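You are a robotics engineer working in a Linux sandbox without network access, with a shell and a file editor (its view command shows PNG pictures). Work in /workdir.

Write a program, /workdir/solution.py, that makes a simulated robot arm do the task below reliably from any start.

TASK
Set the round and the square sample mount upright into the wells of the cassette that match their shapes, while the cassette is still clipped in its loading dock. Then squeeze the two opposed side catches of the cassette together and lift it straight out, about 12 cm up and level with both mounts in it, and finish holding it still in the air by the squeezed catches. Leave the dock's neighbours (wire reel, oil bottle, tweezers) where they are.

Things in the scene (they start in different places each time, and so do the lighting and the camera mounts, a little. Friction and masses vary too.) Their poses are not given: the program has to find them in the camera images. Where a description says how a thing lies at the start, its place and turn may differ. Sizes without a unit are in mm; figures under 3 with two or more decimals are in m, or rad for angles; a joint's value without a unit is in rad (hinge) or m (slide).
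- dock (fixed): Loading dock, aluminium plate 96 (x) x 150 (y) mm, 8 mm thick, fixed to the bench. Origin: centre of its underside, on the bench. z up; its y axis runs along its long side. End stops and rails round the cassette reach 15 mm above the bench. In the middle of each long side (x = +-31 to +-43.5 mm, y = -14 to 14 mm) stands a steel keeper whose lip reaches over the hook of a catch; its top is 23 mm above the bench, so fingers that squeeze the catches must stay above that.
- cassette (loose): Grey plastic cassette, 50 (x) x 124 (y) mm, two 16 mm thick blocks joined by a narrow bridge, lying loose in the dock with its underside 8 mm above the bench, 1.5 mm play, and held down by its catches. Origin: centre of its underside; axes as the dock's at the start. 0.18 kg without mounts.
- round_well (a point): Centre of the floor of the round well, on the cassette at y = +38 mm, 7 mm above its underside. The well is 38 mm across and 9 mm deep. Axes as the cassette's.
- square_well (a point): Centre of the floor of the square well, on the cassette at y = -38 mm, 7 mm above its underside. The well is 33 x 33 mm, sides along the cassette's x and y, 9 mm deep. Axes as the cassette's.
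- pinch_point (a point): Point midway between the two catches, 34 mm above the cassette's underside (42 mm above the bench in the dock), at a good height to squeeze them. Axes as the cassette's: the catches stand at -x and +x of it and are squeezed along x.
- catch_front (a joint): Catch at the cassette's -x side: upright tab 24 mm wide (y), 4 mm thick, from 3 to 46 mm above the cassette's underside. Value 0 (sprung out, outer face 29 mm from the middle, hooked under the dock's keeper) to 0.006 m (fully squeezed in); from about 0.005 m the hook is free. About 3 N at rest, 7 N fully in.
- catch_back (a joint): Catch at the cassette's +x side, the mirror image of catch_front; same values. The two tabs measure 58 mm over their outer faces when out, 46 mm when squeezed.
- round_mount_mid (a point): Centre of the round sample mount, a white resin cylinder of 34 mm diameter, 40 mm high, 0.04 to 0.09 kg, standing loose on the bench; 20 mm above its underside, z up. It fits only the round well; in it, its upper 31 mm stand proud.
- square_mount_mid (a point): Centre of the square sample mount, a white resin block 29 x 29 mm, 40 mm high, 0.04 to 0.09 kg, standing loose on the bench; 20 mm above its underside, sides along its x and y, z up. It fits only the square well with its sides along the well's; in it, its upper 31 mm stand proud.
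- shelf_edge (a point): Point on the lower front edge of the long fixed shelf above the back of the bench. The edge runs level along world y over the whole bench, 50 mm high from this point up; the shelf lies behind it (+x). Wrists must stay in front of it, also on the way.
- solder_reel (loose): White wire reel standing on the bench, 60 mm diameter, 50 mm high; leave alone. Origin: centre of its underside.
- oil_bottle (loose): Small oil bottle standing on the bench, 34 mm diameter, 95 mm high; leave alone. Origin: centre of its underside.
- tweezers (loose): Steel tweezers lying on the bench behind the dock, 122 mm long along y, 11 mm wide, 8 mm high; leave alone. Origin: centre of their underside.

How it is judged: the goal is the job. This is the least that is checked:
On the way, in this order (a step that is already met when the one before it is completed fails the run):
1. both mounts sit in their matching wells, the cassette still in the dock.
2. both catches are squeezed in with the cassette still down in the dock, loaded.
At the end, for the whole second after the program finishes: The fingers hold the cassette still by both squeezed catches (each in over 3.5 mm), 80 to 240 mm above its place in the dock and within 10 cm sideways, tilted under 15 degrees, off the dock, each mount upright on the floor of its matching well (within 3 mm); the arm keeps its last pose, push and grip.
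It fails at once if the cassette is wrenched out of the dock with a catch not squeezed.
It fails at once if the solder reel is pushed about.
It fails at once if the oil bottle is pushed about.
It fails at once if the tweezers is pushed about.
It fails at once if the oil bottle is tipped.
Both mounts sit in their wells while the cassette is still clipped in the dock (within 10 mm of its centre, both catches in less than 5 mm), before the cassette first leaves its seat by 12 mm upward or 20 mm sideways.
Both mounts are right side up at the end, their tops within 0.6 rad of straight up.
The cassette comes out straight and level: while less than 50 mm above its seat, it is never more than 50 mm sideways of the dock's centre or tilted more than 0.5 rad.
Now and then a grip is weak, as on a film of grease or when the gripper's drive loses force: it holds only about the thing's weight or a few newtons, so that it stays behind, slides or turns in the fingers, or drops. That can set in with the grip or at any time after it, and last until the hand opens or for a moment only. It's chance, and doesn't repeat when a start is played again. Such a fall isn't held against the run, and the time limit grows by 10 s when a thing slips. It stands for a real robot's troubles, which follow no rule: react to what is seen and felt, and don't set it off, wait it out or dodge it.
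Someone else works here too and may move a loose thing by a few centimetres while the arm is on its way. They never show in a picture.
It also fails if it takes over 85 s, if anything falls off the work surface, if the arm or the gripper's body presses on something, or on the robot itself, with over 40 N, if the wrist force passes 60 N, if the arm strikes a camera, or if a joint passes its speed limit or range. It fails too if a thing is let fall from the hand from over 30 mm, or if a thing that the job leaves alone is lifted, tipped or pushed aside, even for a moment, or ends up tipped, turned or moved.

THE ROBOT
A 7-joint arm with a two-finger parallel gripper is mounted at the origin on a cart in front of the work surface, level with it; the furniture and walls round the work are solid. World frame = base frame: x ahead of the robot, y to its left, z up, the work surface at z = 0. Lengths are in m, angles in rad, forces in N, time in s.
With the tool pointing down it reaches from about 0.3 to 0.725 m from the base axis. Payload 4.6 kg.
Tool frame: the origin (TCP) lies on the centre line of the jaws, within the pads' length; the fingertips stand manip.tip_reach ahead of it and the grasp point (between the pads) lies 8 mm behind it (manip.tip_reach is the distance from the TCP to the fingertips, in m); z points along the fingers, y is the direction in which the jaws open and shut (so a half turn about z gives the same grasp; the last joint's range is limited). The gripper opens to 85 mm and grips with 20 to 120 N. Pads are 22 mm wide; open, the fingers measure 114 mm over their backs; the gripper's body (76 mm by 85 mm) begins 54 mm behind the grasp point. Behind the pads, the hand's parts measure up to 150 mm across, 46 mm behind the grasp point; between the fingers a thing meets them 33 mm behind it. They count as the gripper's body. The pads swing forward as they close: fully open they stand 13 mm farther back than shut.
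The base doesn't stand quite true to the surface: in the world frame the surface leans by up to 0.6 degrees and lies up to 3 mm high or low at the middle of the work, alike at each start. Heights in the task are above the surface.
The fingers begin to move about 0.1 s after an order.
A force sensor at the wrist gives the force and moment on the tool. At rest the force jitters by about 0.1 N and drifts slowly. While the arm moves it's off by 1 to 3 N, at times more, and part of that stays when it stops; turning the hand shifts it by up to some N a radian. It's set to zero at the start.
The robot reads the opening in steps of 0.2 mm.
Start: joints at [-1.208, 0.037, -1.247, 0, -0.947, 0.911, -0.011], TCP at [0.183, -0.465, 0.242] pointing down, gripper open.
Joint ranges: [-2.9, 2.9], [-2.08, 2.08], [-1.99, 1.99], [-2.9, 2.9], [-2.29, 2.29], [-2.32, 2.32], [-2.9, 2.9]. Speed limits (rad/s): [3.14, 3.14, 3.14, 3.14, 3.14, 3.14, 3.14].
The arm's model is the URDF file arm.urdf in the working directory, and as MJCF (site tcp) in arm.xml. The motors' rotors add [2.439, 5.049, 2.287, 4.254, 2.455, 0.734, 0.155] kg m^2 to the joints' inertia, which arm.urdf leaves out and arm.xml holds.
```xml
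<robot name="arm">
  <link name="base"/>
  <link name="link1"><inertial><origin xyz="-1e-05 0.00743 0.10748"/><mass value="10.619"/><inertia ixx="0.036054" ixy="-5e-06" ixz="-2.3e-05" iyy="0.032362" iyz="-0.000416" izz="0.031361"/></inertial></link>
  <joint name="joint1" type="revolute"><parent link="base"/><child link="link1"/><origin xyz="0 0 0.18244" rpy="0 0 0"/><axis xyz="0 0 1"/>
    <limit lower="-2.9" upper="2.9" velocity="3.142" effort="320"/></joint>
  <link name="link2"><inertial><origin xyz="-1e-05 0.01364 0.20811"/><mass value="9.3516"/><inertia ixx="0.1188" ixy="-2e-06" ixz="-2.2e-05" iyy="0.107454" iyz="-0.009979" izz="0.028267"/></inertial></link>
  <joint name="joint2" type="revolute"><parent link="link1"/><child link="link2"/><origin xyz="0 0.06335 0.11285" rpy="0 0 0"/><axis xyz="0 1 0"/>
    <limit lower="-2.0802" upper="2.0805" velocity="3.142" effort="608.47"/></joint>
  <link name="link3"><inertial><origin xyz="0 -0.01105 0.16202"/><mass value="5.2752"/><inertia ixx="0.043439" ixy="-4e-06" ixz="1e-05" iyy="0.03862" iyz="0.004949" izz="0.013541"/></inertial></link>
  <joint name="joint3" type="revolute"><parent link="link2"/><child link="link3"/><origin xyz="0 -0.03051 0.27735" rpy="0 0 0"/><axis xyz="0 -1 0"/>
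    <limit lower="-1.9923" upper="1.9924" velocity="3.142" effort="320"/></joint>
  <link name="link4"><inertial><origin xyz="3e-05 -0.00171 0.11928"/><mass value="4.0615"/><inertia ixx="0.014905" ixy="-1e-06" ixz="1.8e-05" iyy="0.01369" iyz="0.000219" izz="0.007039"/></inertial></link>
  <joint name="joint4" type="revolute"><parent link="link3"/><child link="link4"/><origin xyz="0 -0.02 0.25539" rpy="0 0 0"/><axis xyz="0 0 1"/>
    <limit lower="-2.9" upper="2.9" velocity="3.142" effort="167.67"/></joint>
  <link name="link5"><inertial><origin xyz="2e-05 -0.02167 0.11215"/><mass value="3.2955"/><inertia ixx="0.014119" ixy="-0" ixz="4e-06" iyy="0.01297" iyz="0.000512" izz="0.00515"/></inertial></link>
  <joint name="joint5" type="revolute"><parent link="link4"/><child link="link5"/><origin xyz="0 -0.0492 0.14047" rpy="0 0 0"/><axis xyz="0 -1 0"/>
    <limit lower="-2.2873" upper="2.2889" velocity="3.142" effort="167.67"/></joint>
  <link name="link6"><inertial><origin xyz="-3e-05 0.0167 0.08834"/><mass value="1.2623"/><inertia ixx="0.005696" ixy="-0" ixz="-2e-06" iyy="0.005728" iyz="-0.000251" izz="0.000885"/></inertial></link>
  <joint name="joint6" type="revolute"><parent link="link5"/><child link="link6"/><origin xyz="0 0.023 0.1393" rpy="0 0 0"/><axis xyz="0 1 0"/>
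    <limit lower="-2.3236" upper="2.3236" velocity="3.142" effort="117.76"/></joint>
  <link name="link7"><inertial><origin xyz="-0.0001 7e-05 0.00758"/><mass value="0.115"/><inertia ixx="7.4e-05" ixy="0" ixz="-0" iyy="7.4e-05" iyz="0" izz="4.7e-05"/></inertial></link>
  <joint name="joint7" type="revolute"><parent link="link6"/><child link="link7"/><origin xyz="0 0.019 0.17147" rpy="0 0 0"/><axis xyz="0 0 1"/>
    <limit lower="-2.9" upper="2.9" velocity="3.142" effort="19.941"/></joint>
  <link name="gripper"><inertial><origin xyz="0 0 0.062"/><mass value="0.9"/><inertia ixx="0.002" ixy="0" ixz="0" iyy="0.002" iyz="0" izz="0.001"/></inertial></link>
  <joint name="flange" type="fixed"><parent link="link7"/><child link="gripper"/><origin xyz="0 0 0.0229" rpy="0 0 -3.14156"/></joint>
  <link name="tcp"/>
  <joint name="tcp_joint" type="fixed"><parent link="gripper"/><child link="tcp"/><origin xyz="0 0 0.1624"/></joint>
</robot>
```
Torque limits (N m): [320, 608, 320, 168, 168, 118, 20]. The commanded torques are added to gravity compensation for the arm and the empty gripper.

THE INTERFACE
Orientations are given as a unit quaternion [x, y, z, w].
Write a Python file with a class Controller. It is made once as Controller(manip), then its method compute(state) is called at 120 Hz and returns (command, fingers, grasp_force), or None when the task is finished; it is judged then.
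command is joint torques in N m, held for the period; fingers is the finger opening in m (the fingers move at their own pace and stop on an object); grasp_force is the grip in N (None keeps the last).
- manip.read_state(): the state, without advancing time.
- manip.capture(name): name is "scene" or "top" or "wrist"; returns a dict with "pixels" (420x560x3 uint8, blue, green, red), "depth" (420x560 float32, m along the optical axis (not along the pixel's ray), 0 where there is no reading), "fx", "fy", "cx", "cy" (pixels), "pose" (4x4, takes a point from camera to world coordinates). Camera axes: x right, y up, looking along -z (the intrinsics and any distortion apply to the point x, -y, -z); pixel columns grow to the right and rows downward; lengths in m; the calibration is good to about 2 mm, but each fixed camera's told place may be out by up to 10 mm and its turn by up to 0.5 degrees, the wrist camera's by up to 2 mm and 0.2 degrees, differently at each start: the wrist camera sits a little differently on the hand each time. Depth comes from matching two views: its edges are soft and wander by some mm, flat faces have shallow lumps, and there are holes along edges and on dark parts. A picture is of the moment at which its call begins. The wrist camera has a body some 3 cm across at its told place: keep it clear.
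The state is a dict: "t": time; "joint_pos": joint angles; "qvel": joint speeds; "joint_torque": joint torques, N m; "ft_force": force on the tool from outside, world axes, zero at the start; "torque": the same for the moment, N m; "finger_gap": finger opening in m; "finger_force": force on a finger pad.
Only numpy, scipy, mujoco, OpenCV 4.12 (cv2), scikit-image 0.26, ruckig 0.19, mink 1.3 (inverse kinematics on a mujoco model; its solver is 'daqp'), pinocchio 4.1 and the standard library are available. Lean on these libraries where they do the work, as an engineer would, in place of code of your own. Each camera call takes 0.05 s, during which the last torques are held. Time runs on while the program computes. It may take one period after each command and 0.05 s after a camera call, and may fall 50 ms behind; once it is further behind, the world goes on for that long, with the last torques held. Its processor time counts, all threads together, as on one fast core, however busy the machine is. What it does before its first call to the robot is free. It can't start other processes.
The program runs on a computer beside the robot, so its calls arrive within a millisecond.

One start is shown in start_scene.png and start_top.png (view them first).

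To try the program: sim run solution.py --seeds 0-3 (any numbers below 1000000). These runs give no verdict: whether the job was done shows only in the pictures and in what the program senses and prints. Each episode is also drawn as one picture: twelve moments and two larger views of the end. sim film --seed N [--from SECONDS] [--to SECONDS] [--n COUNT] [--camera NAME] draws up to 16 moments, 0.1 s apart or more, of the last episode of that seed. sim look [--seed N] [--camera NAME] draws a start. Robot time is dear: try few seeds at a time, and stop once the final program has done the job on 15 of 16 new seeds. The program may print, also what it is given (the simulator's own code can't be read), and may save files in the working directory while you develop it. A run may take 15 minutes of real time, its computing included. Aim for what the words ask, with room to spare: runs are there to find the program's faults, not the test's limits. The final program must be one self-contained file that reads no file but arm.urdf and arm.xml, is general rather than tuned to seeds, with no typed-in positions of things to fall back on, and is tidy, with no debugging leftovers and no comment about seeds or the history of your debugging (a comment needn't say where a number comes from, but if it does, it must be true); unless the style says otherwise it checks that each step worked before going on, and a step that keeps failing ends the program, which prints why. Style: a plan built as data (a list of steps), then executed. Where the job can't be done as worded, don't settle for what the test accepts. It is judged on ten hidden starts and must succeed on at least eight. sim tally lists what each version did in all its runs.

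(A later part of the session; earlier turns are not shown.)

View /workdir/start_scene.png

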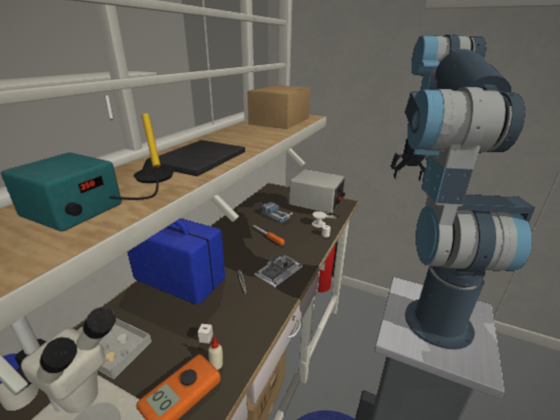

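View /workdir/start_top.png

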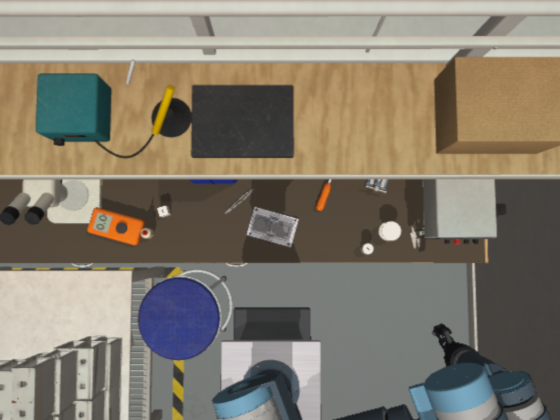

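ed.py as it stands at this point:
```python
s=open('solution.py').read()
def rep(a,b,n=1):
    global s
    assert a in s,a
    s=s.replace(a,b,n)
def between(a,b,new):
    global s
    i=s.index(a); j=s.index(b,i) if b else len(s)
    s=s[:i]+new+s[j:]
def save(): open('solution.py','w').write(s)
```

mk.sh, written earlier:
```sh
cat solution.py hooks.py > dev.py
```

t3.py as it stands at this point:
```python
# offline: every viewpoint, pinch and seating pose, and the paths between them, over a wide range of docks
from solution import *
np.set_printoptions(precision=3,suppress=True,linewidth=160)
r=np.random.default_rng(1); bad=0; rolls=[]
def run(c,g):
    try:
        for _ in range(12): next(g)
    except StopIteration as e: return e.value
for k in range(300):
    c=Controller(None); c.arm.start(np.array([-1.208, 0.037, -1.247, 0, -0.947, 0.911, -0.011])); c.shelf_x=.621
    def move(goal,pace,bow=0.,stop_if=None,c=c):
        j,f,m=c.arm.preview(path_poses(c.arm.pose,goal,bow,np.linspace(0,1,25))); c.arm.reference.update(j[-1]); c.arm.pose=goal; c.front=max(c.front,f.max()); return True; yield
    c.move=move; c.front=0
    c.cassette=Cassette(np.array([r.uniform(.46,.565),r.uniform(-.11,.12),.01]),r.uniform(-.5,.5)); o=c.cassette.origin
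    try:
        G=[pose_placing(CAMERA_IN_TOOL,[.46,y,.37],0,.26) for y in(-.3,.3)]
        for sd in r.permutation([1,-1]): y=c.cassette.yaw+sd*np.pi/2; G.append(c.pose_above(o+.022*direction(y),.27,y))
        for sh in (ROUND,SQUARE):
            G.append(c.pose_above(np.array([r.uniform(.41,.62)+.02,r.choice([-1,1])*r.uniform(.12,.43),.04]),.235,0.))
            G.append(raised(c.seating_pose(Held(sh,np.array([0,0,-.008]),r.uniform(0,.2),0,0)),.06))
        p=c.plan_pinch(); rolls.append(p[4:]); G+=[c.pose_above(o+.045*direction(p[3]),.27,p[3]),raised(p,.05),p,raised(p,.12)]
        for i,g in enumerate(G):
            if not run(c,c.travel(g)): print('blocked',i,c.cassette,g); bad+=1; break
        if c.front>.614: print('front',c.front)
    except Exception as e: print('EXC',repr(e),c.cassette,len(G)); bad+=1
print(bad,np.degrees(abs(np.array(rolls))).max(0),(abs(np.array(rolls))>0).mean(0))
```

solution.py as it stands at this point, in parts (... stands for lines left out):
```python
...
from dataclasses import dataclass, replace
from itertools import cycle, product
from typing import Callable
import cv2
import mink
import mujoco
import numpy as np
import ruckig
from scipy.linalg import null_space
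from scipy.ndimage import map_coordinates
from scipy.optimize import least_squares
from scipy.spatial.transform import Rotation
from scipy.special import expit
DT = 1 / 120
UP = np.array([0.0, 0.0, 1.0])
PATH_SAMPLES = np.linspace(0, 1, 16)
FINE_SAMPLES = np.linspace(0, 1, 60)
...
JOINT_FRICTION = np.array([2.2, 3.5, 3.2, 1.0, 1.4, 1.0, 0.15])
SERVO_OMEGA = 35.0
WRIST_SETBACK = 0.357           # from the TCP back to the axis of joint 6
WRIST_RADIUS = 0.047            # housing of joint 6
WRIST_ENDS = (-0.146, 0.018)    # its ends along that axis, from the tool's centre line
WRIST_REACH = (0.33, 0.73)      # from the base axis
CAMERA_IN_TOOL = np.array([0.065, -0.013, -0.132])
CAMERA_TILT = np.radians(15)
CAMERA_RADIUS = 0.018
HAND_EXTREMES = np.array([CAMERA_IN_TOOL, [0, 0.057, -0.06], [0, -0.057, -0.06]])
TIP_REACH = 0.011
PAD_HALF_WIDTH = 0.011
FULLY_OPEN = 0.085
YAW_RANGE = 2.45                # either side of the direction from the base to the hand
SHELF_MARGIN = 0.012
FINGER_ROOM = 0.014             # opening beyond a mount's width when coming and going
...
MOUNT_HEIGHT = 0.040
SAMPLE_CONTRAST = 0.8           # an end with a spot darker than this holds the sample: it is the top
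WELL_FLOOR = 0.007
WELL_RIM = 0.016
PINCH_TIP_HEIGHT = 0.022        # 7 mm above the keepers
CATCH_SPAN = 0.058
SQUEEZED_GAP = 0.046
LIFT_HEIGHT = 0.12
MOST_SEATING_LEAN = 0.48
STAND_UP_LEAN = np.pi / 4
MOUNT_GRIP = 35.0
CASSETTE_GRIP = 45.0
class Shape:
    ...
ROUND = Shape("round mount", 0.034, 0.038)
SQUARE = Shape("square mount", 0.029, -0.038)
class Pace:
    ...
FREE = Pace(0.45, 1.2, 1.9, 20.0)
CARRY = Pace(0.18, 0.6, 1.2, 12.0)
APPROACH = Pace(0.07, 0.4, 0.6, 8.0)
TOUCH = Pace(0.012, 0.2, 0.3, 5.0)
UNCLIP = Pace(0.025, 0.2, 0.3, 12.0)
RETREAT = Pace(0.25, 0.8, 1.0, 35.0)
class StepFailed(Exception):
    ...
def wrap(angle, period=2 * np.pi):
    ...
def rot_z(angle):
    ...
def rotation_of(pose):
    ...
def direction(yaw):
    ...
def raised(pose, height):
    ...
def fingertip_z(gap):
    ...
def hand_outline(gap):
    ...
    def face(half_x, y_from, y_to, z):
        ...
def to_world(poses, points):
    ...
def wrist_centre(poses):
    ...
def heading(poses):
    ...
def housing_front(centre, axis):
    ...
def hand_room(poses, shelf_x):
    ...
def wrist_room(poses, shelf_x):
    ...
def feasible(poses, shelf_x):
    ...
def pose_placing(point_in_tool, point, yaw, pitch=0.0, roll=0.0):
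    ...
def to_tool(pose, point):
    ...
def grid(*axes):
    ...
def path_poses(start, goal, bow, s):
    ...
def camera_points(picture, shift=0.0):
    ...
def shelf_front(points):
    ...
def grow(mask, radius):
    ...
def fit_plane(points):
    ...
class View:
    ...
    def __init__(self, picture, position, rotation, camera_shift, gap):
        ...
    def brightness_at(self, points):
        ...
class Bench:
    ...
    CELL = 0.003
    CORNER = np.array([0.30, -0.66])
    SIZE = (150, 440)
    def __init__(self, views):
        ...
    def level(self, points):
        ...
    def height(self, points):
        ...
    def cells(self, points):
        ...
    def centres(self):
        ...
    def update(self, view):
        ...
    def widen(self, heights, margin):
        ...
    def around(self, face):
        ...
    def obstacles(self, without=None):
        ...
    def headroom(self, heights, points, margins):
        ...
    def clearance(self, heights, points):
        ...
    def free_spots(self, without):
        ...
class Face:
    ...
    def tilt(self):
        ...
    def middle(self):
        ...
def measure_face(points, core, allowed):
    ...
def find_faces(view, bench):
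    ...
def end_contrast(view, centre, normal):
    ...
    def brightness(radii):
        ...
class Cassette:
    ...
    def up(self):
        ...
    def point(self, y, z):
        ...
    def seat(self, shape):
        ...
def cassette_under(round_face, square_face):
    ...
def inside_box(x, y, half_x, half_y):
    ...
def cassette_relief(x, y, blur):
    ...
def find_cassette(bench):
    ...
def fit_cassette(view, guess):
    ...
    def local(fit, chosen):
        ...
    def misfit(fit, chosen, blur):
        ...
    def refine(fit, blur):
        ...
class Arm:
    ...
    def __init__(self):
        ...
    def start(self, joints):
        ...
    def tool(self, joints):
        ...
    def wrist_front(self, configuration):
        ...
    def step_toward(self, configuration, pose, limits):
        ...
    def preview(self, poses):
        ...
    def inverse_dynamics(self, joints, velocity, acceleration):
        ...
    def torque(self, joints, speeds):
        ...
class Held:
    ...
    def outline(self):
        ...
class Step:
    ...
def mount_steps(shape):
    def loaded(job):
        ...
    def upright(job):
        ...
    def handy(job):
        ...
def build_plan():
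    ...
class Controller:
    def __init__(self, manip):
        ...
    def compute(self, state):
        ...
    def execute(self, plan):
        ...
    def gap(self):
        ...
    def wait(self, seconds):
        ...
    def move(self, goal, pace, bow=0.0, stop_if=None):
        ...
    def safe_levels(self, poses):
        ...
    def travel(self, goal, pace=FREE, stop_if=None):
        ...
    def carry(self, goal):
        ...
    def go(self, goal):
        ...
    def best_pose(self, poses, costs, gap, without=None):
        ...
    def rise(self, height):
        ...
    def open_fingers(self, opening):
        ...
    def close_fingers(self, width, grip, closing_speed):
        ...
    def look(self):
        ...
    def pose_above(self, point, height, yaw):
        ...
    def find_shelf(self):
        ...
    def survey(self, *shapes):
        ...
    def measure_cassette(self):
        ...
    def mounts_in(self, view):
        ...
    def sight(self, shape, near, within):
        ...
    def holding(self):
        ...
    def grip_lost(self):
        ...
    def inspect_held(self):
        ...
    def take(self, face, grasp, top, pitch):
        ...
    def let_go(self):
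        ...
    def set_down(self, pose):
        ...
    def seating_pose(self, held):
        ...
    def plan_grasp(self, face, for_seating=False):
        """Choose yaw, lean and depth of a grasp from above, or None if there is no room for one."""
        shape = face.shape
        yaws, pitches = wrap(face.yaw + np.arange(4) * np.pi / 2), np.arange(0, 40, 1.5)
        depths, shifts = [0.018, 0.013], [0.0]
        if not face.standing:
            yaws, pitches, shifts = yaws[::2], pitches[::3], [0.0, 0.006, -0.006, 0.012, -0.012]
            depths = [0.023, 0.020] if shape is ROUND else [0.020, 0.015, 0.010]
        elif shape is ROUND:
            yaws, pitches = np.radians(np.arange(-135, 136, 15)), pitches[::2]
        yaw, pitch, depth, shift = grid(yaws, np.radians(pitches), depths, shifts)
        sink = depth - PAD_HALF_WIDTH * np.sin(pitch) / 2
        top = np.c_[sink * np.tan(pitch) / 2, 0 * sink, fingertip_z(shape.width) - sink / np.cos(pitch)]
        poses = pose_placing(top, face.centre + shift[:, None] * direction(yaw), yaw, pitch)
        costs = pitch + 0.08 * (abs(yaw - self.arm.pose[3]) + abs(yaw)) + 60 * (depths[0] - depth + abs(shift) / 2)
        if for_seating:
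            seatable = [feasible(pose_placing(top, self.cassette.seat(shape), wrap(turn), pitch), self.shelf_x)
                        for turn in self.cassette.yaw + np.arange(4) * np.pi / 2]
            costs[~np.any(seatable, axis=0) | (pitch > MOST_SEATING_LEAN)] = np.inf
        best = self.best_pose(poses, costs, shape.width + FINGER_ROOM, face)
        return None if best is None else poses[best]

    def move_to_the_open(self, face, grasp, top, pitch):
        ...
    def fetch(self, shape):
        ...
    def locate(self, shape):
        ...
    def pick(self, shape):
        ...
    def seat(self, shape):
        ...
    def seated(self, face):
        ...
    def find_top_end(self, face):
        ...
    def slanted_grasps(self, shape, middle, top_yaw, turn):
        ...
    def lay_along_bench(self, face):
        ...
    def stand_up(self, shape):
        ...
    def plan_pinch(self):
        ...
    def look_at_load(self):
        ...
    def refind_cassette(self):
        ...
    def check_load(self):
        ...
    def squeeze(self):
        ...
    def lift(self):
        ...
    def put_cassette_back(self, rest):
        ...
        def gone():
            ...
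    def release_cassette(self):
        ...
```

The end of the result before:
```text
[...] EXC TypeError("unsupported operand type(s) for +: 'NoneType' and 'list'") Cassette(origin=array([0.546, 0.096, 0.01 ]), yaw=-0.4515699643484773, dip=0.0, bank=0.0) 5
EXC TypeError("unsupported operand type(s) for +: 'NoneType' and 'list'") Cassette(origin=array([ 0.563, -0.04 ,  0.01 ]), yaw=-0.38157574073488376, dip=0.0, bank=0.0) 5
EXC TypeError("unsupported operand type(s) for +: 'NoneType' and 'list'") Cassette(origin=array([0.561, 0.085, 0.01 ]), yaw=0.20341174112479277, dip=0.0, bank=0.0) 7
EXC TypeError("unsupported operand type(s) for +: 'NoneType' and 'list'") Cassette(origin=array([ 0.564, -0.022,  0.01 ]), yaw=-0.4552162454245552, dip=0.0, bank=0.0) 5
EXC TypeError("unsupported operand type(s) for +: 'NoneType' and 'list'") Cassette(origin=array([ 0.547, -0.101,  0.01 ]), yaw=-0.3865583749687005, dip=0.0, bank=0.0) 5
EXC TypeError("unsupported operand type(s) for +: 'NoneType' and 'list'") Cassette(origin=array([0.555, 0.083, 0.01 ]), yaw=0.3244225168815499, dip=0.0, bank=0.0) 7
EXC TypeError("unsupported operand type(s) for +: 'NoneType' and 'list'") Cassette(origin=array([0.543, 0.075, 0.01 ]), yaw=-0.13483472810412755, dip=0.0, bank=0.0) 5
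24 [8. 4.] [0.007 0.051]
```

```bash
cd /workdir; python - <<'E'
from ed import *
rep('''            seatable = [feasible(pose_placing(top, self.cassette.seat(shape), wrap(turn), pitch), self.shelf_x)
''','''            seat, slack = self.cassette.seat(shape), 0.003
            seatable = [feasible(pose_placing(top, seat, wrap(turn), pitch), self.shelf_x - slack)
''')
save()
t=open('t3.py').read()
i=t.index('        for sh in'); j=t.index('        p=c.plan_pinch')
t=t[:i]+'''        c.bench=Bench.__new__(Bench); c.bench.plane=np.zeros(3); c.bench.heights=np.zeros(Bench.SIZE,np.float32)
        for sh in (ROUND,SQUARE):
            m=np.array([r.uniform(.42,.61),r.choice([-1,1])*r.uniform(.12,.43),.04]); f=Face(sh,m,UP,r.uniform(-.78,.78),True)
            G.append(c.pose_above(m+[.02,0,0],.235,0.)); g=c.plan_grasp(f,True)
            if g is None: print('fetch',m,c.plan_grasp(f)); continue
            s=c.seating_pose(Held(sh,to_tool(g,m),g[4],0,0))
            G+=[raised(g,.045),raised(g,.06),raised(s,.032),raised(s,.07)]
'''+t[j:]
open('t3.py','w').write(t)
E
python t3.py; sh mk.sh;  for s in 13 24; do sim run dev.py --seeds $s & done; wait
```

```text
EXC TypeError("'NoneType' object is not subscriptable") Cassette(origin=array([0.514, 0.109, 0.01 ]), yaw=-0.35584038728036627, dip=0.0, bank=0.0) 18
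EXC TypeError("'NoneType' object is not subscriptable") Cassette(origin=array([ 0.517, -0.034,  0.01 ]), yaw=0.2884287034284043, dip=0.0, bank=0.0) 18
EXC TypeError("'NoneType' object is not subscriptable") Cassette(origin=array([0.489, 0.002, 0.01 ]), yaw=0.48073719980123863, dip=0.0, bank=0.0) 18
EXC TypeError("'NoneType' object is not subscriptable") Cassette(origin=array([0.525, 0.069, 0.01 ]), yaw=0.11300330105304046, dip=0.0, bank=0.0) 18
EXC TypeError("'NoneType' object is not subscriptable") Cassette(origin=array([ 0.522, -0.05 ,  0.01 ]), yaw=0.3398815210314088, dip=0.0, bank=0.0) 18
EXC TypeError("'NoneType' object is not subscriptable") Cassette(origin=array([ 0.544, -0.066,  0.01 ]), yaw=-0.4184473826364873, dip=0.0, bank=0.0) 18
EXC TypeError("'NoneType' object is not subscriptable") Cassette(origin=array([0.536, 0.082, 0.01 ]), yaw=-0.21812217263545786, dip=0.0, bank=0.0) 18
EXC TypeError("'NoneType' object is not subscriptable") Cassette(origin=array([ 0.522, -0.104,  0.01 ]), yaw=0.17345988715293892, dip=0.0, bank=0.0) 18
EXC TypeError("'NoneType' object is not subscriptable") Cassette(origin=array([ 0.547, -0.096,  0.01 ]), yaw=0.3254878133935558, dip=0.0, bank=0.0) 18
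EXC TypeError("'NoneType' object is not subscriptable") Cassette(origin=array([ 0.504, -0.086,  0.01 ]), yaw=0.13315994603655779, dip=0.0, bank=0.0) 18
EXC TypeError("'NoneType' object is not subscriptable") Cassette(origin=array([0.496, 0.015, 0.01 ]), yaw=-0.3037031148852466, dip=0.0, bank=0.0) 18
EXC TypeError("'NoneType' object is not subscriptable") Cassette(origin=array([ 0.5  , -0.013,  0.01 ]), yaw=0.16498424636196074, dip=0.0, bank=0.0) 18
EXC TypeError("'NoneType' object is not subscriptable") Cassette(origin=array([ 0.472, -0.063,  0.01 ]), yaw=-0.21619351105586893, dip=0.0, bank=0.0) 18
EXC TypeError("'NoneType' object is not subscriptable") Cassette(origin=array([0.556, 0.049, 0.01 ]), yaw=0.0003564307368709718, dip=0.0, bank=0.0) 18
EXC TypeError("'NoneType' object is not subscriptable") Cassette(origin=array([0.541, 0.011, 0.01 ]), yaw=-0.35095197662928745, dip=0.0, bank=0.0) 18
EXC TypeError("'NoneType' object is not subscriptable") Cassette(origin=array([0.484, 0.083, 0.01 ]), yaw=-0.10992544806013826, dip=0.0, bank=0.0) 18
EXC TypeError("'NoneType' object is not subscriptable") Cassette(origin=array([0.481, 0.117, 0.01 ]), yaw=0.25830586200381844, dip=0.0, bank=0.0) 18
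EXC TypeError("'NoneType' object is not subscriptable") Cassette(origin=array([0.49 , 0.062, 0.01 ]), yaw=-0.057211109929504955, dip=0.0, bank=0.0) 18
EXC TypeError("'NoneType' object is not subscriptable") Cassette(origin=array([0.524, 0.075, 0.01 ]), yaw=0.13031775544347823, dip=0.0, bank=0.0) 18
EXC TypeError("'NoneType' object is not subscriptable") Cassette(origin=array([ 0.519, -0.021,  0.01 ]), yaw=0.29165620559034056, dip=0.0, bank=0.0) 18
EXC TypeError("'NoneType' object is not subscriptable") Cassette(origin=array([0.468, 0.111, 0.01 ]), yaw=0.04001120509646916, dip=0.0, bank=0.0) 18
EXC TypeError("'NoneType' object is not subscriptable") Cassette(origin=array([ 0.56 , -0.074,  0.01 ]), yaw=0.01030324973868535, dip=0.0, bank=0.0) 18
EXC TypeError("'NoneType' object is not subscriptable") Cassette(origin=array([ 0.516, -0.006,  0.01 ]), yaw=0.45729436725353734, dip=0.0, bank=0.0) 18
EXC TypeError("'NoneType' object is not subscriptable") Cassette(origin=array([0.47 , 0.028, 0.01 ]), yaw=-0.23963577765189137, dip=0.0, bank=0.0) 18
EXC TypeError("'NoneType' object is not subscriptable") Cassette(origin=array([0.505, 0.048, 0.01 ]), yaw=-0.3436533500964136, dip=0.0, bank=0.0) 18
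EXC TypeError("'NoneType' object is not subscriptable") Cassette(origin=array([0.462, 0.08 , 0.01 ]), yaw=-0.4381530646264272, dip=0.0, bank=0.0) 18
EXC TypeError("'NoneType' object is not subscriptable") Cassette(origin=array([ 0.552, -0.014,  0.01 ]), yaw=-0.41795499398437796, dip=0.0, bank=0.0) 18
EXC TypeError("'NoneType' object is not subscriptable") Cassette(origin=array([0.463, 0.076, 0.01 ]), yaw=0.2867947609394985, dip=0.0, bank=0.0) 18
EXC TypeError("'NoneType' object is not subscriptable") Cassette(origin=array([0.528, 0.108, 0.01 ]), yaw=-0.15061564112790438, dip=0.0, bank=0.0) 18
EXC TypeError("'NoneType' object is not subscriptable") Cassette(origin=array([0.52 , 0.112, 0.01 ]), yaw=-0.0419204395138808, dip=0.0, bank=0.0) 18
fetch [ 0.607 -0.233  0.04 ] [ 0.607 -0.234  0.03  -0.689  0.628  0.   ]
EXC TypeError("'NoneType' object is not subscriptable") Cassette(origin=array([0.559, 0.039, 0.01 ]), yaw=0.08496624841229461, dip=0.0, bank=0.0) 14
EXC TypeError("'NoneType' object is not subscriptable") Cassette(origin=array([ 0.527, -0.099,  0.01 ]), yaw=-0.4315903644582777, dip=0.0, bank=0.0) 18
EXC TypeError("'NoneType' object is not subscriptable") Cassette(origin=array([ 0.538, -0.081,  0.01 ]), yaw=0.30634893470635693, dip=0.0, bank=0.0) 18
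EXC TypeError("'NoneType' object is not subscriptable") Cassette(origin=array([ 0.517, -0.061,  0.01 ]), yaw=0.2785803681279121, dip=0.0, bank=0.0) 18
EXC TypeError("'NoneType' object is not subscriptable") Cassette(origin=array([0.525, 0.005, 0.01 ]), yaw=-0.46304030199930324, dip=0.0, bank=0.0) 18
EXC TypeError("'NoneType' object is not subscriptable") Cassette(origin=array([0.506, 0.035, 0.01 ]), yaw=-0.11886246759595642, dip=0.0, bank=0.0) 18
EXC TypeError("'NoneType' object is not subscriptable") Cassette(origin=array([0.533, 0.082, 0.01 ]), yaw=-0.14253925371085352, dip=0.0, bank=0.0) 18
EXC TypeError("'NoneType' object is not subscriptable") Cassette(origin=array([ 0.471, -0.   ,  0.01 ]), yaw=0.1394719365196334, dip=0.0, bank=0.0) 18
EXC TypeError("'NoneType' object is not subscriptable") Cassette(origin=array([0.49 , 0.108, 0.01 ]), yaw=0.46173674815992205, dip=0.0, bank=0.0) 18
EXC TypeError("'NoneType' object is not subscriptable") Cassette(origin=array([ 0.562, -0.071,  0.01 ]), yaw=0.1137785589494178, dip=0.0, bank=0.0) 18
EXC TypeError("'NoneType' object is not subscriptable") Cassette(origin=array([ 0.532, -0.009,  0.01 ]), yaw=-0.08358005144465064, dip=0.0, bank=0.0) 18
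EXC TypeError("'NoneType' object is not subscriptable") Cassette(origin=array([ 0.504, -0.001,  0.01 ]), yaw=0.30000396801101825, dip=0.0, bank=0.0) 18
EXC TypeError("'NoneType' object is not subscriptable") Cassette(origin=array([0.518, 0.022, 0.01 ]), yaw=-0.3684064502503098, dip=0.0, bank=0.0) 18
EXC TypeError("'NoneType' object is not subscriptable") Cassette(origin=array([0.477, 0.064, 0.01 ]), yaw=-0.18748298418788634, dip=0.0, bank=0.0) 18
EXC TypeError("'NoneType' object is not subscriptable") Cassette(origin=array([0.49 , 0.111, 0.01 ]), yaw=-0.23597157667572033, dip=0.0, bank=0.0) 18
EXC TypeError("'NoneType' object is not subscriptable") Cassette(origin=array([0.544, 0.094, 0.01 ]), yaw=0.40583415320805816, dip=0.0, bank=0.0) 18
EXC TypeError("'NoneType' object is not subscriptable") Cassette(origin=array([ 0.462, -0.044,  0.01 ]), yaw=0.28072418473342786, dip=0.0, bank=0.0) 18
EXC TypeError("'NoneType' object is not subscriptable") Cassette(origin=array([0.542, 0.104, 0.01 ]), yaw=0.37348027334137557, dip=0.0, bank=0.0) 18
EXC TypeError("'NoneType' object is not subscriptable") Cassette(origin=array([ 0.469, -0.038,  0.01 ]), yaw=-0.24478756172339555, dip=0.0, bank=0.0) 18
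EXC TypeError("'NoneType' object is not subscriptable") Cassette(origin=array([0.517, 0.094, 0.01 ]), yaw=0.23336517294358772, dip=0.0, bank=0.0) 18
EXC TypeError("'NoneType' object is not subscriptable") Cassette(origin=array([0.506, 0.028, 0.01 ]), yaw=-0.0011569045801508304, dip=0.0, bank=0.0) 18
EXC TypeError("'NoneType' object is not subscriptable") Cassette(origin=array([0.561, 0.118, 0.01 ]), yaw=-0.4574741661117291, dip=0.0, bank=0.0) 18
EXC TypeError("'NoneType' object is not subscriptable") Cassette(origin=array([0.543, 0.005, 0.01 ]), yaw=-0.27406250010877165, dip=0.0, bank=0.0) 18
EXC TypeError("'NoneType' object is not subscriptable") Cassette(origin=array([ 0.482, -0.07 ,  0.01 ]), yaw=-0.4290496892555924, dip=0.0, bank=0.0) 18
EXC TypeError("'NoneType' object is not subscriptable") Cassette(origin=array([0.517, 0.004, 0.01 ]), yaw=-0.29351363538306974, dip=0.0, bank=0.0) 18
EXC TypeError("'NoneType' object is not subscriptable") Cassette(origin=array([ 0.543, -0.027,  0.01 ]), yaw=0.04235861487393766, dip=0.0, bank=0.0) 18
EXC TypeError("'NoneType' object is not subscriptable") Cassette(origin=array([ 0.554, -0.047,  0.01 ]), yaw=0.48667793031710904, dip=0.0, bank=0.0) 18
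EXC TypeError("'NoneType' object is not subscriptable") Cassette(origin=array([ 0.5  , -0.056,  0.01 ]), yaw=-0.46493655793081146, dip=0.0, bank=0.0) 18
EXC TypeError("'NoneType' object is not subscriptable") Cassette(origin=array([0.499, 0.019, 0.01 ]), yaw=0.4058499863649655, dip=0.0, bank=0.0) 18
EXC TypeError("'NoneType' object is not subscriptable") Cassette(origin=array([ 0.55, -0.01,  0.01]), yaw=-0.49627063771361213, dip=0.0, bank=0.0) 18
EXC TypeError("'NoneType' object is not subscriptable") Cassette(origin=array([0.483, 0.028, 0.01 ]), yaw=0.02994061314668439, dip=0.0, bank=0.0) 18
EXC TypeError("'NoneType' object is not subscriptable") Cassette(origin=array([ 0.565, -0.001,  0.01 ]), yaw=-0.20339659930024334, dip=0.0, bank=0.0) 18
EXC TypeError("'NoneType' object is not subscriptable") Cassette(origin=array([ 0.499, -0.052,  0.01 ]), yaw=-0.38917922645369074, dip=0.0, bank=0.0) 18
EXC TypeError("'NoneType' object is not subscriptable") Cassette(origin=array([ 0.558, -0.073,  0.01 ]), yaw=0.32201519365582576, dip=0.0, bank=0.0) 18
EXC TypeError("'NoneType' object is not subscriptable") Cassette(origin=array([0.474, 0.001, 0.01 ]), yaw=-0.14186687376238538, dip=0.0, bank=0.0) 18
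EXC TypeError("'NoneType' object is not subscriptable") Cassette(origin=array([ 0.537, -0.011,  0.01 ]), yaw=-0.22121724546935084, dip=0.0, bank=0.0) 18
EXC TypeError("'NoneType' object is not subscriptable") Cassette(origin=array([ 0.551, -0.076,  0.01 ]), yaw=0.3616792361529133, dip=0.0, bank=0.0) 18
EXC TypeError("'NoneType' object is not subscriptable") Cassette(origin=array([ 0.464, -0.102,  0.01 ]), yaw=-0.4551097065781676, dip=0.0, bank=0.0) 18
EXC TypeError("'NoneType' object is not subscriptable") Cassette(origin=array([ 0.491, -0.021,  0.01 ]), yaw=-0.33196275739319225, dip=0.0, bank=0.0) 18
EXC TypeError("'NoneType' object is not subscriptable") Cassette(origin=array([ 0.539, -0.092,  0.01 ]), yaw=-0.3618379271727037, dip=0.0, bank=0.0) 18
EXC TypeError("'NoneType' object is not subscriptable") Cassette(origin=array([ 0.472, -0.008,  0.01 ]), yaw=-0.3902387399213725, dip=0.0, bank=0.0) 18
EXC TypeError("'NoneType' object is not subscriptable") Cassette(origin=array([ 0.546, -0.065,  0.01 ]), yaw=0.41341492079656683, dip=0.0, bank=0.0) 18
EXC TypeError("'NoneType' object is not subscriptable") Cassette(origin=array([ 0.546, -0.056,  0.01 ]), yaw=0.3011131119296838, dip=0.0, bank=0.0) 18
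EXC TypeError("'NoneType' object is not subscriptable") Cassette(origin=array([ 0.556, -0.076,  0.01 ]), yaw=0.4734592170118911, dip=0.0, bank=0.0) 18
EXC TypeError("'NoneType' object is not subscriptable") Cassette(origin=array([ 0.543, -0.021,  0.01 ]), yaw=0.3580108138212066, dip=0.0, bank=0.0) 18
EXC TypeError("'NoneType' object is not subscriptable") Cassette(origin=array([ 0.502, -0.062,  0.01 ]), yaw=-0.07534361861630212, dip=0.0, bank=0.0) 18
EXC TypeError("'NoneType' object is not subscriptable") Cassette(origin=array([0.562, 0.083, 0.01 ]), yaw=-0.4902151207055412, dip=0.0, bank=0.0) 18
EXC TypeError("'NoneType' object is not subscriptable") Cassette(origin=array([0.466, 0.083, 0.01 ]), yaw=0.2416726764410203, dip=0.0, bank=0.0) 18
EXC TypeError("'NoneType' object is not subscriptable") Cassette(origin=array([ 0.464, -0.079,  0.01 ]), yaw=0.30600029722770017, dip=0.0, bank=0.0) 18
EXC TypeError("'NoneType' object is not subscriptable") Cassette(origin=array([0.536, 0.064, 0.01 ]), yaw=0.20570833922706822, dip=0.0, bank=0.0) 18
EXC TypeError("'NoneType' object is not subscriptable") Cassette(origin=array([ 0.464, -0.085,  0.01 ]), yaw=0.018779121132904475, dip=0.0, bank=0.0) 18
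EXC TypeError("'NoneType' object is not subscriptable") Cassette(origin=array([ 0.476, -0.064,  0.01 ]), yaw=0.14796029309506653, dip=0.0, bank=0.0) 18
EXC TypeError("'NoneType' object is not subscriptable") Cassette(origin=array([ 0.483, -0.034,  0.01 ]), yaw=-0.37461004351726346, dip=0.0, bank=0.0) 18
EXC TypeError("'NoneType' object is not subscriptable") Cassette(origin=array([ 0.485, -0.034,  0.01 ]), yaw=0.0793352263468351, dip=0.0, bank=0.0) 18
EXC TypeError("'NoneType' object is not subscriptable") Cassette(origin=array([0.517, 0.041, 0.01 ]), yaw=-0.385003024966751, dip=0.0, bank=0.0) 18
EXC TypeError("'NoneType' object is not subscriptable") Cassette(origin=array([0.527, 0.019, 0.01 ]), yaw=0.1793483833215337, dip=0.0, bank=0.0) 18
EXC TypeError("'NoneType' object is not subscriptable") Cassette(origin=array([ 0.56 , -0.065,  0.01 ]), yaw=-0.18382059194834022, dip=0.0, bank=0.0) 18
EXC TypeError("'NoneType' object is not subscriptable") Cassette(origin=array([ 0.495, -0.003,  0.01 ]), yaw=-0.01923451798067577, dip=0.0, bank=0.0) 18
EXC TypeError("'NoneType' object is not subscriptable") Cassette(origin=array([ 0.499, -0.08 ,  0.01 ]), yaw=-0.04321569079663545, dip=0.0, bank=0.0) 18
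EXC TypeError("'NoneType' object is not subscriptable") Cassette(origin=array([0.492, 0.034, 0.01 ]), yaw=-0.1517901641862266, dip=0.0, bank=0.0) 18
EXC TypeError("'NoneType' object is not subscriptable") Cassette(origin=array([0.49, 0.11, 0.01]), yaw=0.15693954533249166, dip=0.0, bank=0.0) 18
EXC TypeError("'NoneType' object is not subscriptable") Cassette(origin=array([0.515, 0.02 , 0.01 ]), yaw=-0.28538508179594624, dip=0.0, bank=0.0) 18
EXC TypeError("'NoneType' object is not subscriptable") Cassette(origin=array([0.51 , 0.102, 0.01 ]), yaw=-0.24652031736144442, dip=0.0, bank=0.0) 18
EXC TypeError("'NoneType' object is not subscriptable") Cassette(origin=array([0.558, 0.032, 0.01 ]), yaw=-0.05596047502308188, dip=0.0, bank=0.0) 18
EXC TypeError("'NoneType' object is not subscriptable") Cassette(origin=array([0.518, 0.067, 0.01 ]), yaw=-0.21332622334557283, dip=0.0, bank=0.0) 18
EXC TypeError("'NoneType' object is not subscriptable") Cassette(origin=array([0.551, 0.111, 0.01 ]), yaw=0.042326501484147405, dip=0.0, bank=0.0) 18
EXC TypeError("'NoneType' object is not subscriptable") Cassette(origin=array([0.535, 0.003, 0.01 ]), yaw=0.17466221853818842, dip=0.0, bank=0.0) 18
EXC TypeError("'NoneType' object is not subscriptable") Cassette(origin=array([ 0.523, -0.019,  0.01 ]), yaw=0.4011587193387256, dip=0.0, bank=0.0) 18
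EXC TypeError("'NoneType' object is not subscriptable") Cassette(origin=array([0.486, 0.095, 0.01 ]), yaw=-0.42258279472538063, dip=0.0, bank=0.0) 18
EXC TypeError("'NoneType' object is not subscriptable") Cassette(origin=array([ 0.519, -0.037,  0.01 ]), yaw=0.4827215923343974, dip=0.0, bank=0.0) 18
< truncated lines 102-225 >
...' object is not subscriptable") Cassette(origin=array([0.503, 0.047, 0.01 ]), yaw=0.33639834794296053, dip=0.0, bank=0.0) 18
EXC TypeError("'NoneType' object is not subscriptable") Cassette(origin=array([ 0.53 , -0.035,  0.01 ]), yaw=0.37980281657533876, dip=0.0, bank=0.0) 18
EXC TypeError("'NoneType' object is not subscriptable") Cassette(origin=array([ 0.476, -0.069,  0.01 ]), yaw=0.48647650641679074, dip=0.0, bank=0.0) 18
EXC TypeError("'NoneType' object is not subscriptable") Cassette(origin=array([0.461, 0.018, 0.01 ]), yaw=0.01162454316370265, dip=0.0, bank=0.0) 18
EXC TypeError("'NoneType' object is not subscriptable") Cassette(origin=array([0.492, 0.095, 0.01 ]), yaw=-0.030203060137715898, dip=0.0, bank=0.0) 18
EXC TypeError("'NoneType' object is not subscriptable") Cassette(origin=array([0.511, 0.096, 0.01 ]), yaw=0.294521456410357, dip=0.0, bank=0.0) 18
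EXC TypeError("'NoneType' object is not subscriptable") Cassette(origin=array([0.511, 0.117, 0.01 ]), yaw=0.11946090797283548, dip=0.0, bank=0.0) 18
EXC TypeError("'NoneType' object is not subscriptable") Cassette(origin=array([0.536, 0.033, 0.01 ]), yaw=-0.255864996855677, dip=0.0, bank=0.0) 18
EXC TypeError("'NoneType' object is not subscriptable") Cassette(origin=array([0.482, 0.041, 0.01 ]), yaw=0.14037011403074984, dip=0.0, bank=0.0) 18
EXC TypeError("'NoneType' object is not subscriptable") Cassette(origin=array([0.546, 0.096, 0.01 ]), yaw=-0.4515699643484773, dip=0.0, bank=0.0) 18
EXC TypeError("'NoneType' object is not subscriptable") Cassette(origin=array([0.552, 0.086, 0.01 ]), yaw=-0.39074301548988755, dip=0.0, bank=0.0) 18
EXC TypeError("'NoneType' object is not subscriptable") Cassette(origin=array([ 0.502, -0.09 ,  0.01 ]), yaw=0.35636910122950305, dip=0.0, bank=0.0) 18
EXC TypeError("'NoneType' object is not subscriptable") Cassette(origin=array([0.492, 0.021, 0.01 ]), yaw=-0.001004108630920597, dip=0.0, bank=0.0) 18
EXC TypeError("'NoneType' object is not subscriptable") Cassette(origin=array([0.467, 0.021, 0.01 ]), yaw=-0.14369786212071956, dip=0.0, bank=0.0) 18
EXC TypeError("'NoneType' object is not subscriptable") Cassette(origin=array([0.506, 0.071, 0.01 ]), yaw=-0.34554267975587005, dip=0.0, bank=0.0) 18
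EXC TypeError("'NoneType' object is not subscriptable") Cassette(origin=array([ 0.486, -0.099,  0.01 ]), yaw=0.050405878349705446, dip=0.0, bank=0.0) 18
EXC TypeError("'NoneType' object is not subscriptable") Cassette(origin=array([0.486, 0.05 , 0.01 ]), yaw=-0.4267484181247114, dip=0.0, bank=0.0) 18
EXC TypeError("'NoneType' object is not subscriptable") Cassette(origin=array([0.508, 0.062, 0.01 ]), yaw=-0.02024214361113208, dip=0.0, bank=0.0) 18
EXC TypeError("'NoneType' object is not subscriptable") Cassette(origin=array([ 0.463, -0.097,  0.01 ]), yaw=0.3591093843821155, dip=0.0, bank=0.0) 18
EXC TypeError("'NoneType' object is not subscriptable") Cassette(origin=array([ 0.479, -0.063,  0.01 ]), yaw=-0.3009631185136352, dip=0.0, bank=0.0) 18
EXC TypeError("'NoneType' object is not subscriptable") Cassette(origin=array([0.514, 0.063, 0.01 ]), yaw=-0.3234681680217547, dip=0.0, bank=0.0) 18
EXC TypeError("'NoneType' object is not subscriptable") Cassette(origin=array([ 0.474, -0.033,  0.01 ]), yaw=0.26733688286742163, dip=0.0, bank=0.0) 18
EXC TypeError("'NoneType' object is not subscriptable") Cassette(origin=array([0.496, 0.075, 0.01 ]), yaw=0.2313561010156443, dip=0.0, bank=0.0) 18
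EXC TypeError("'NoneType' object is not subscriptable") Cassette(origin=array([0.54 , 0.058, 0.01 ]), yaw=-0.31051491076719473, dip=0.0, bank=0.0) 18
EXC TypeError("'NoneType' object is not subscriptable") Cassette(origin=array([ 0.531, -0.08 ,  0.01 ]), yaw=-0.4505309528667498, dip=0.0, bank=0.0) 18
EXC TypeError("'NoneType' object is not subscriptable") Cassette(origin=array([ 0.545, -0.053,  0.01 ]), yaw=-0.4141070770609101, dip=0.0, bank=0.0) 18
EXC TypeError("'NoneType' object is not subscriptable") Cassette(origin=array([ 0.478, -0.064,  0.01 ]), yaw=-0.04627081946489231, dip=0.0, bank=0.0) 18
EXC TypeError("'NoneType' object is not subscriptable") Cassette(origin=array([ 0.464, -0.108,  0.01 ]), yaw=-0.13325409173030867, dip=0.0, bank=0.0) 18
EXC TypeError("'NoneType' object is not subscriptable") Cassette(origin=array([ 0.517, -0.026,  0.01 ]), yaw=-0.45887155250214096, dip=0.0, bank=0.0) 18
EXC TypeError("'NoneType' object is not subscriptable") Cassette(origin=array([ 0.533, -0.049,  0.01 ]), yaw=0.3626971619102233, dip=0.0, bank=0.0) 18
EXC TypeError("'NoneType' object is not subscriptable") Cassette(origin=array([0.547, 0.032, 0.01 ]), yaw=0.49631309236977783, dip=0.0, bank=0.0) 18
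EXC TypeError("'NoneType' object is not subscriptable") Cassette(origin=array([0.538, 0.071, 0.01 ]), yaw=-0.23910466261200947, dip=0.0, bank=0.0) 18
EXC TypeError("'NoneType' object is not subscriptable") Cassette(origin=array([0.47 , 0.063, 0.01 ]), yaw=0.39547667249137475, dip=0.0, bank=0.0) 18
EXC TypeError("'NoneType' object is not subscriptable") Cassette(origin=array([ 0.504, -0.039,  0.01 ]), yaw=0.15386186465771834, dip=0.0, bank=0.0) 18
EXC TypeError("'NoneType' object is not subscriptable") Cassette(origin=array([ 0.499, -0.091,  0.01 ]), yaw=-0.03809196931364478, dip=0.0, bank=0.0) 18
EXC TypeError("'NoneType' object is not subscriptable") Cassette(origin=array([ 0.513, -0.003,  0.01 ]), yaw=0.10467852012720302, dip=0.0, bank=0.0) 18
EXC TypeError("'NoneType' object is not subscriptable") Cassette(origin=array([ 0.545, -0.075,  0.01 ]), yaw=0.12379381638127984, dip=0.0, bank=0.0) 18
EXC TypeError("'NoneType' object is not subscriptable") Cassette(origin=array([0.554, 0.01 , 0.01 ]), yaw=0.10125412441244896, dip=0.0, bank=0.0) 18
EXC TypeError("'NoneType' object is not subscriptable") Cassette(origin=array([ 0.512, -0.07 ,  0.01 ]), yaw=-0.019385480990373183, dip=0.0, bank=0.0) 18
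EXC TypeError("'NoneType' object is not subscriptable") Cassette(origin=array([ 0.528, -0.109,  0.01 ]), yaw=0.14429232421562777, dip=0.0, bank=0.0) 18
EXC TypeError("'NoneType' object is not subscriptable") Cassette(origin=array([ 0.557, -0.103,  0.01 ]), yaw=0.29811870244932537, dip=0.0, bank=0.0) 18
fetch [0.606 0.374 0.04 ] [0.606 0.375 0.03  0.734 0.681 0.   ]
EXC TypeError("'NoneType' object is not subscriptable") Cassette(origin=array([ 0.494, -0.07 ,  0.01 ]), yaw=-0.4885232867702881, dip=0.0, bank=0.0) 14
EXC TypeError("'NoneType' object is not subscriptable") Cassette(origin=array([ 0.468, -0.012,  0.01 ]), yaw=-0.07821158945174123, dip=0.0, bank=0.0) 18
EXC TypeError("'NoneType' object is not subscriptable") Cassette(origin=array([ 0.539, -0.012,  0.01 ]), yaw=0.15259893973088434, dip=0.0, bank=0.0) 18
EXC TypeError("'NoneType' object is not subscriptable") Cassette(origin=array([0.474, 0.006, 0.01 ]), yaw=-0.27633203509052595, dip=0.0, bank=0.0) 18
EXC TypeError("'NoneType' object is not subscriptable") Cassette(origin=array([ 0.529, -0.09 ,  0.01 ]), yaw=0.02458341589187918, dip=0.0, bank=0.0) 18
EXC TypeError("'NoneType' object is not subscriptable") Cassette(origin=array([ 0.531, -0.059,  0.01 ]), yaw=-0.44936010080874544, dip=0.0, bank=0.0) 18
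EXC TypeError("'NoneType' object is not subscriptable") Cassette(origin=array([ 0.509, -0.06 ,  0.01 ]), yaw=-0.07202005906989917, dip=0.0, bank=0.0) 18
EXC TypeError("'NoneType' object is not subscriptable") Cassette(origin=array([ 0.472, -0.04 ,  0.01 ]), yaw=-0.21939138088921317, dip=0.0, bank=0.0) 18
EXC TypeError("'NoneType' object is not subscriptable") Cassette(origin=array([0.52 , 0.005, 0.01 ]), yaw=0.1294636587888246, dip=0.0, bank=0.0) 18
EXC TypeError("'NoneType' object is not subscriptable") Cassette(origin=array([ 0.481, -0.083,  0.01 ]), yaw=-0.2312664243369026, dip=0.0, bank=0.0) 18
EXC TypeError("'NoneType' object is not subscriptable") Cassette(origin=array([0.555, 0.024, 0.01 ]), yaw=-0.3306873072123756, dip=0.0, bank=0.0) 18
EXC TypeError("'NoneType' object is not subscriptable") Cassette(origin=array([0.47 , 0.017, 0.01 ]), yaw=-0.0810978685865601, dip=0.0, bank=0.0) 18
EXC TypeError("'NoneType' object is not subscriptable") Cassette(origin=array([0.497, 0.012, 0.01 ]), yaw=0.3087430632572472, dip=0.0, bank=0.0) 18
EXC TypeError("'NoneType' object is not subscriptable") Cassette(origin=array([ 0.531, -0.086,  0.01 ]), yaw=-0.3782698326151467, dip=0.0, bank=0.0) 18
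EXC TypeError("'NoneType' object is not subscriptable") Cassette(origin=array([0.535, 0.037, 0.01 ]), yaw=0.09540883706707959, dip=0.0, bank=0.0) 18
EXC TypeError("'NoneType' object is not subscriptable") Cassette(origin=array([0.534, 0.069, 0.01 ]), yaw=-0.41934660056964923, dip=0.0, bank=0.0) 18
EXC TypeError("'NoneType' object is not subscriptable") Cassette(origin=array([0.465, 0.053, 0.01 ]), yaw=0.3915345125263209, dip=0.0, bank=0.0) 18
EXC TypeError("'NoneType' object is not subscriptable") Cassette(origin=array([0.53, 0.08, 0.01]), yaw=-0.2390454053160016, dip=0.0, bank=0.0) 18
EXC TypeError("'NoneType' object is not subscriptable") Cassette(origin=array([ 0.553, -0.079,  0.01 ]), yaw=-0.15702533644070626, dip=0.0, bank=0.0) 18
EXC TypeError("'NoneType' object is not subscriptable") Cassette(origin=array([ 0.548, -0.048,  0.01 ]), yaw=0.4735475529701467, dip=0.0, bank=0.0) 18
EXC TypeError("'NoneType' object is not subscriptable") Cassette(origin=array([0.48 , 0.078, 0.01 ]), yaw=0.3195866498882468, dip=0.0, bank=0.0) 18
EXC TypeError("'NoneType' object is not subscriptable") Cassette(origin=array([ 0.547, -0.101,  0.01 ]), yaw=-0.3865583749687005, dip=0.0, bank=0.0) 18
EXC TypeError("'NoneType' object is not subscriptable") Cassette(origin=array([0.538, 0.106, 0.01 ]), yaw=-0.14510025743743993, dip=0.0, bank=0.0) 18
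EXC TypeError("'NoneType' object is not subscriptable") Cassette(origin=array([ 0.561, -0.013,  0.01 ]), yaw=0.3187208922359559, dip=0.0, bank=0.0) 18
EXC TypeError("'NoneType' object is not subscriptable") Cassette(origin=array([0.486, 0.079, 0.01 ]), yaw=-0.3037666107410104, dip=0.0, bank=0.0) 18
EXC TypeError("'NoneType' object is not subscriptable") Cassette(origin=array([ 0.465, -0.021,  0.01 ]), yaw=0.2263565217141167, dip=0.0, bank=0.0) 18
EXC TypeError("'NoneType' object is not subscriptable") Cassette(origin=array([0.494, 0.103, 0.01 ]), yaw=0.41985779982866045, dip=0.0, bank=0.0) 18
EXC TypeError("'NoneType' object is not subscriptable") Cassette(origin=array([ 0.49 , -0.076,  0.01 ]), yaw=-0.3756306613113122, dip=0.0, bank=0.0) 18
EXC TypeError("'NoneType' object is not subscriptable") Cassette(origin=array([0.514, 0.108, 0.01 ]), yaw=0.47011366251459286, dip=0.0, bank=0.0) 18
EXC TypeError("'NoneType' object is not subscriptable") Cassette(origin=array([ 0.532, -0.055,  0.01 ]), yaw=0.3426929876747188, dip=0.0, bank=0.0) 18
EXC TypeError("'NoneType' object is not subscriptable") Cassette(origin=array([ 0.498, -0.054,  0.01 ]), yaw=0.3995208590171605, dip=0.0, bank=0.0) 18
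EXC TypeError("'NoneType' object is not subscriptable") Cassette(origin=array([ 0.529, -0.073,  0.01 ]), yaw=0.019712173545787248, dip=0.0, bank=0.0) 18
EXC TypeError("'NoneType' object is not subscriptable") Cassette(origin=array([ 0.494, -0.086,  0.01 ]), yaw=0.48769473765570825, dip=0.0, bank=0.0) 18
EXC TypeError("'NoneType' object is not subscriptable") Cassette(origin=array([0.491, 0.036, 0.01 ]), yaw=0.4431710141917131, dip=0.0, bank=0.0) 18
EXC TypeError("'NoneType' object is not subscriptable") Cassette(origin=array([0.501, 0.116, 0.01 ]), yaw=-0.41416053095123184, dip=0.0, bank=0.0) 18
EXC TypeError("'NoneType' object is not subscriptable") Cassette(origin=array([ 0.499, -0.021,  0.01 ]), yaw=-0.15202101556038417, dip=0.0, bank=0.0) 18
300 [8. 4.] [0.017 0.067]
seed 13: ran (41.78 s, 0.08 s of it while the program computed)
  peaks (forces smoothed over 0.04 s; joint_speed as a share of its limit): {'wrist_N': 15.1, 'joint_speed': 0.59}; upsets: ['round_mount was moved 32 mm at 4.5 s']
  printed:
      11.9 round mount  [ 0.   1.3 -1.4] 0.005 
      11.9 grasp [0.4439 0.1475 0.0339 0.     0.1047 0.    ] [0.018]
      11.9 grasp [0.4439 0.1475 0.0339 0.     0.1047 0.    ] [0.018]
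      12.8 round mount  [-0.   0.5  0.2] 0.009 
      15.0 round mount held [ 0.1  0.  -0.3] 0.01 
      18.5 round mount held [-0.   0.1  0.1] 0.012 
      21.3 round mount  [ 0.2 -0.   0. ] 0.009 
      23.1 square mount  [ 0.7  1.2 -1.5] 0.006 
      23.1 grasp [ 0.4635 -0.3849  0.0356  0.5889  0.      0.    ] [0.018]
      23.1 grasp [ 0.4635 -0.3849  0.0356  0.5889  0.      0.    ] [0.018]
      24.0 square mount  [0.5 0.3 0.1] 0.007 
      26.2 square mount held [-0.3 -0.2 -3.3] 0.012 
      30.3 square mount held [ 0.5  0.3 -1.5] 0.012 
      33.1 square mount  [-0.4  0.6  0.2] 0.007 
      37.2 round mount held [0.2 0.4 0.4] 0.009 
      38.0 round mount held [ 0.3  0.1 -0.2] 0.007 
      38.9 round mount held [-0.2 -0.1 -0.2] 0.009 
      40.0 round mount held [0.2 0.1 0. ] 0.01 
      40.5 round mount held [ 0.1 -0.1  0. ] 0.011 
    40.5 s: done, holding the loaded cassette.
    shelf 0.6218 min room mm 15.5 shift [ 0.3787 -1.7809  0.    ] Cassette(origin=array([0.5541, 0.0393, 0.011 ]), yaw=np.float64(-0.21546562393743973), dip=0.0, bank=0.0)
    data/run_1799224164_744.pkl
seed 24: ran (42.14 s, 0.07 s of it while the program computed)
  peaks (forces smoothed over 0.04 s; joint_speed as a share of its limit): {'wrist_N': 15.49, 'joint_speed': 0.59}; upsets: ['round_mount was moved 35 mm at 2.7 s']
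  printed:
      11.1 round mount  [-1.7  0.1 -2.1] 0.008 
      11.1 grasp [ 0.4239 -0.1831  0.0339  0.      0.0524  0.    ] [0.018]
      11.1 grasp [ 0.4239 -0.1831  0.0339  0.      0.0524  0.    ] [0.018]
      12.0 round mount  [ 0.6 -0.  -0. ] 0.003 
      14.2 round mount held [ 0.  -0.2 -0.5] 0.011 
      18.6 round mount held [-0.2 -0.3  0.1] 0.009 
      21.5 round mount  [-0.2  0.4 -0.3] 0.006 
      22.5 square mount  [-0.2 -1.1 -2.2] 0.009 
      22.5 grasp [0.5286 0.2674 0.034  0.2117 0.0785 0.    ] [0.018]
      22.5 grasp [0.5286 0.2674 0.034  0.2117 0.0785 0.    ] [0.018]
      23.3 square mount  [ 0.2  0.1 -0.1] 0.004 
      25.5 square mount held [ 0.5 -0.7 -0.4] 0.008 
      29.5 square mount held [-0.1 -0.6  0.1] 0.008 
      32.4 square mount  [-0.2  0.1 -0.1] 0.007 
      37.6 square mount held [-0.5 -0.6 -0.1] 0.01 
      38.3 square mount held [-0.5 -0.  -0.2] 0.01 
      39.3 square mount held [-0.5 -0.1 -0.2] 0.012 
      40.4 square mount held [-0.5  0.3 -0.1] 0.013 
      40.8 square mount held [-0.6 -0.2 -0. ] 0.013 
    40.8 s: done, holding the loaded cassette.
    shelf 0.6233 min room mm 9.8 shift [-1.307   1.1791  0.    ] Cassette(origin=array([0.5522, 0.0654, 0.0104]), yaw=np.float64(0.008800789343349713), dip=0.0, bank=0.0)
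    data/run_1799224164_393.pkl
seed 13 drawn, picture: /workdir/pics/film_22_13.png
1 run
seed 24 drawn, picture: /workdir/pics/film_23_24.png
1 run
```

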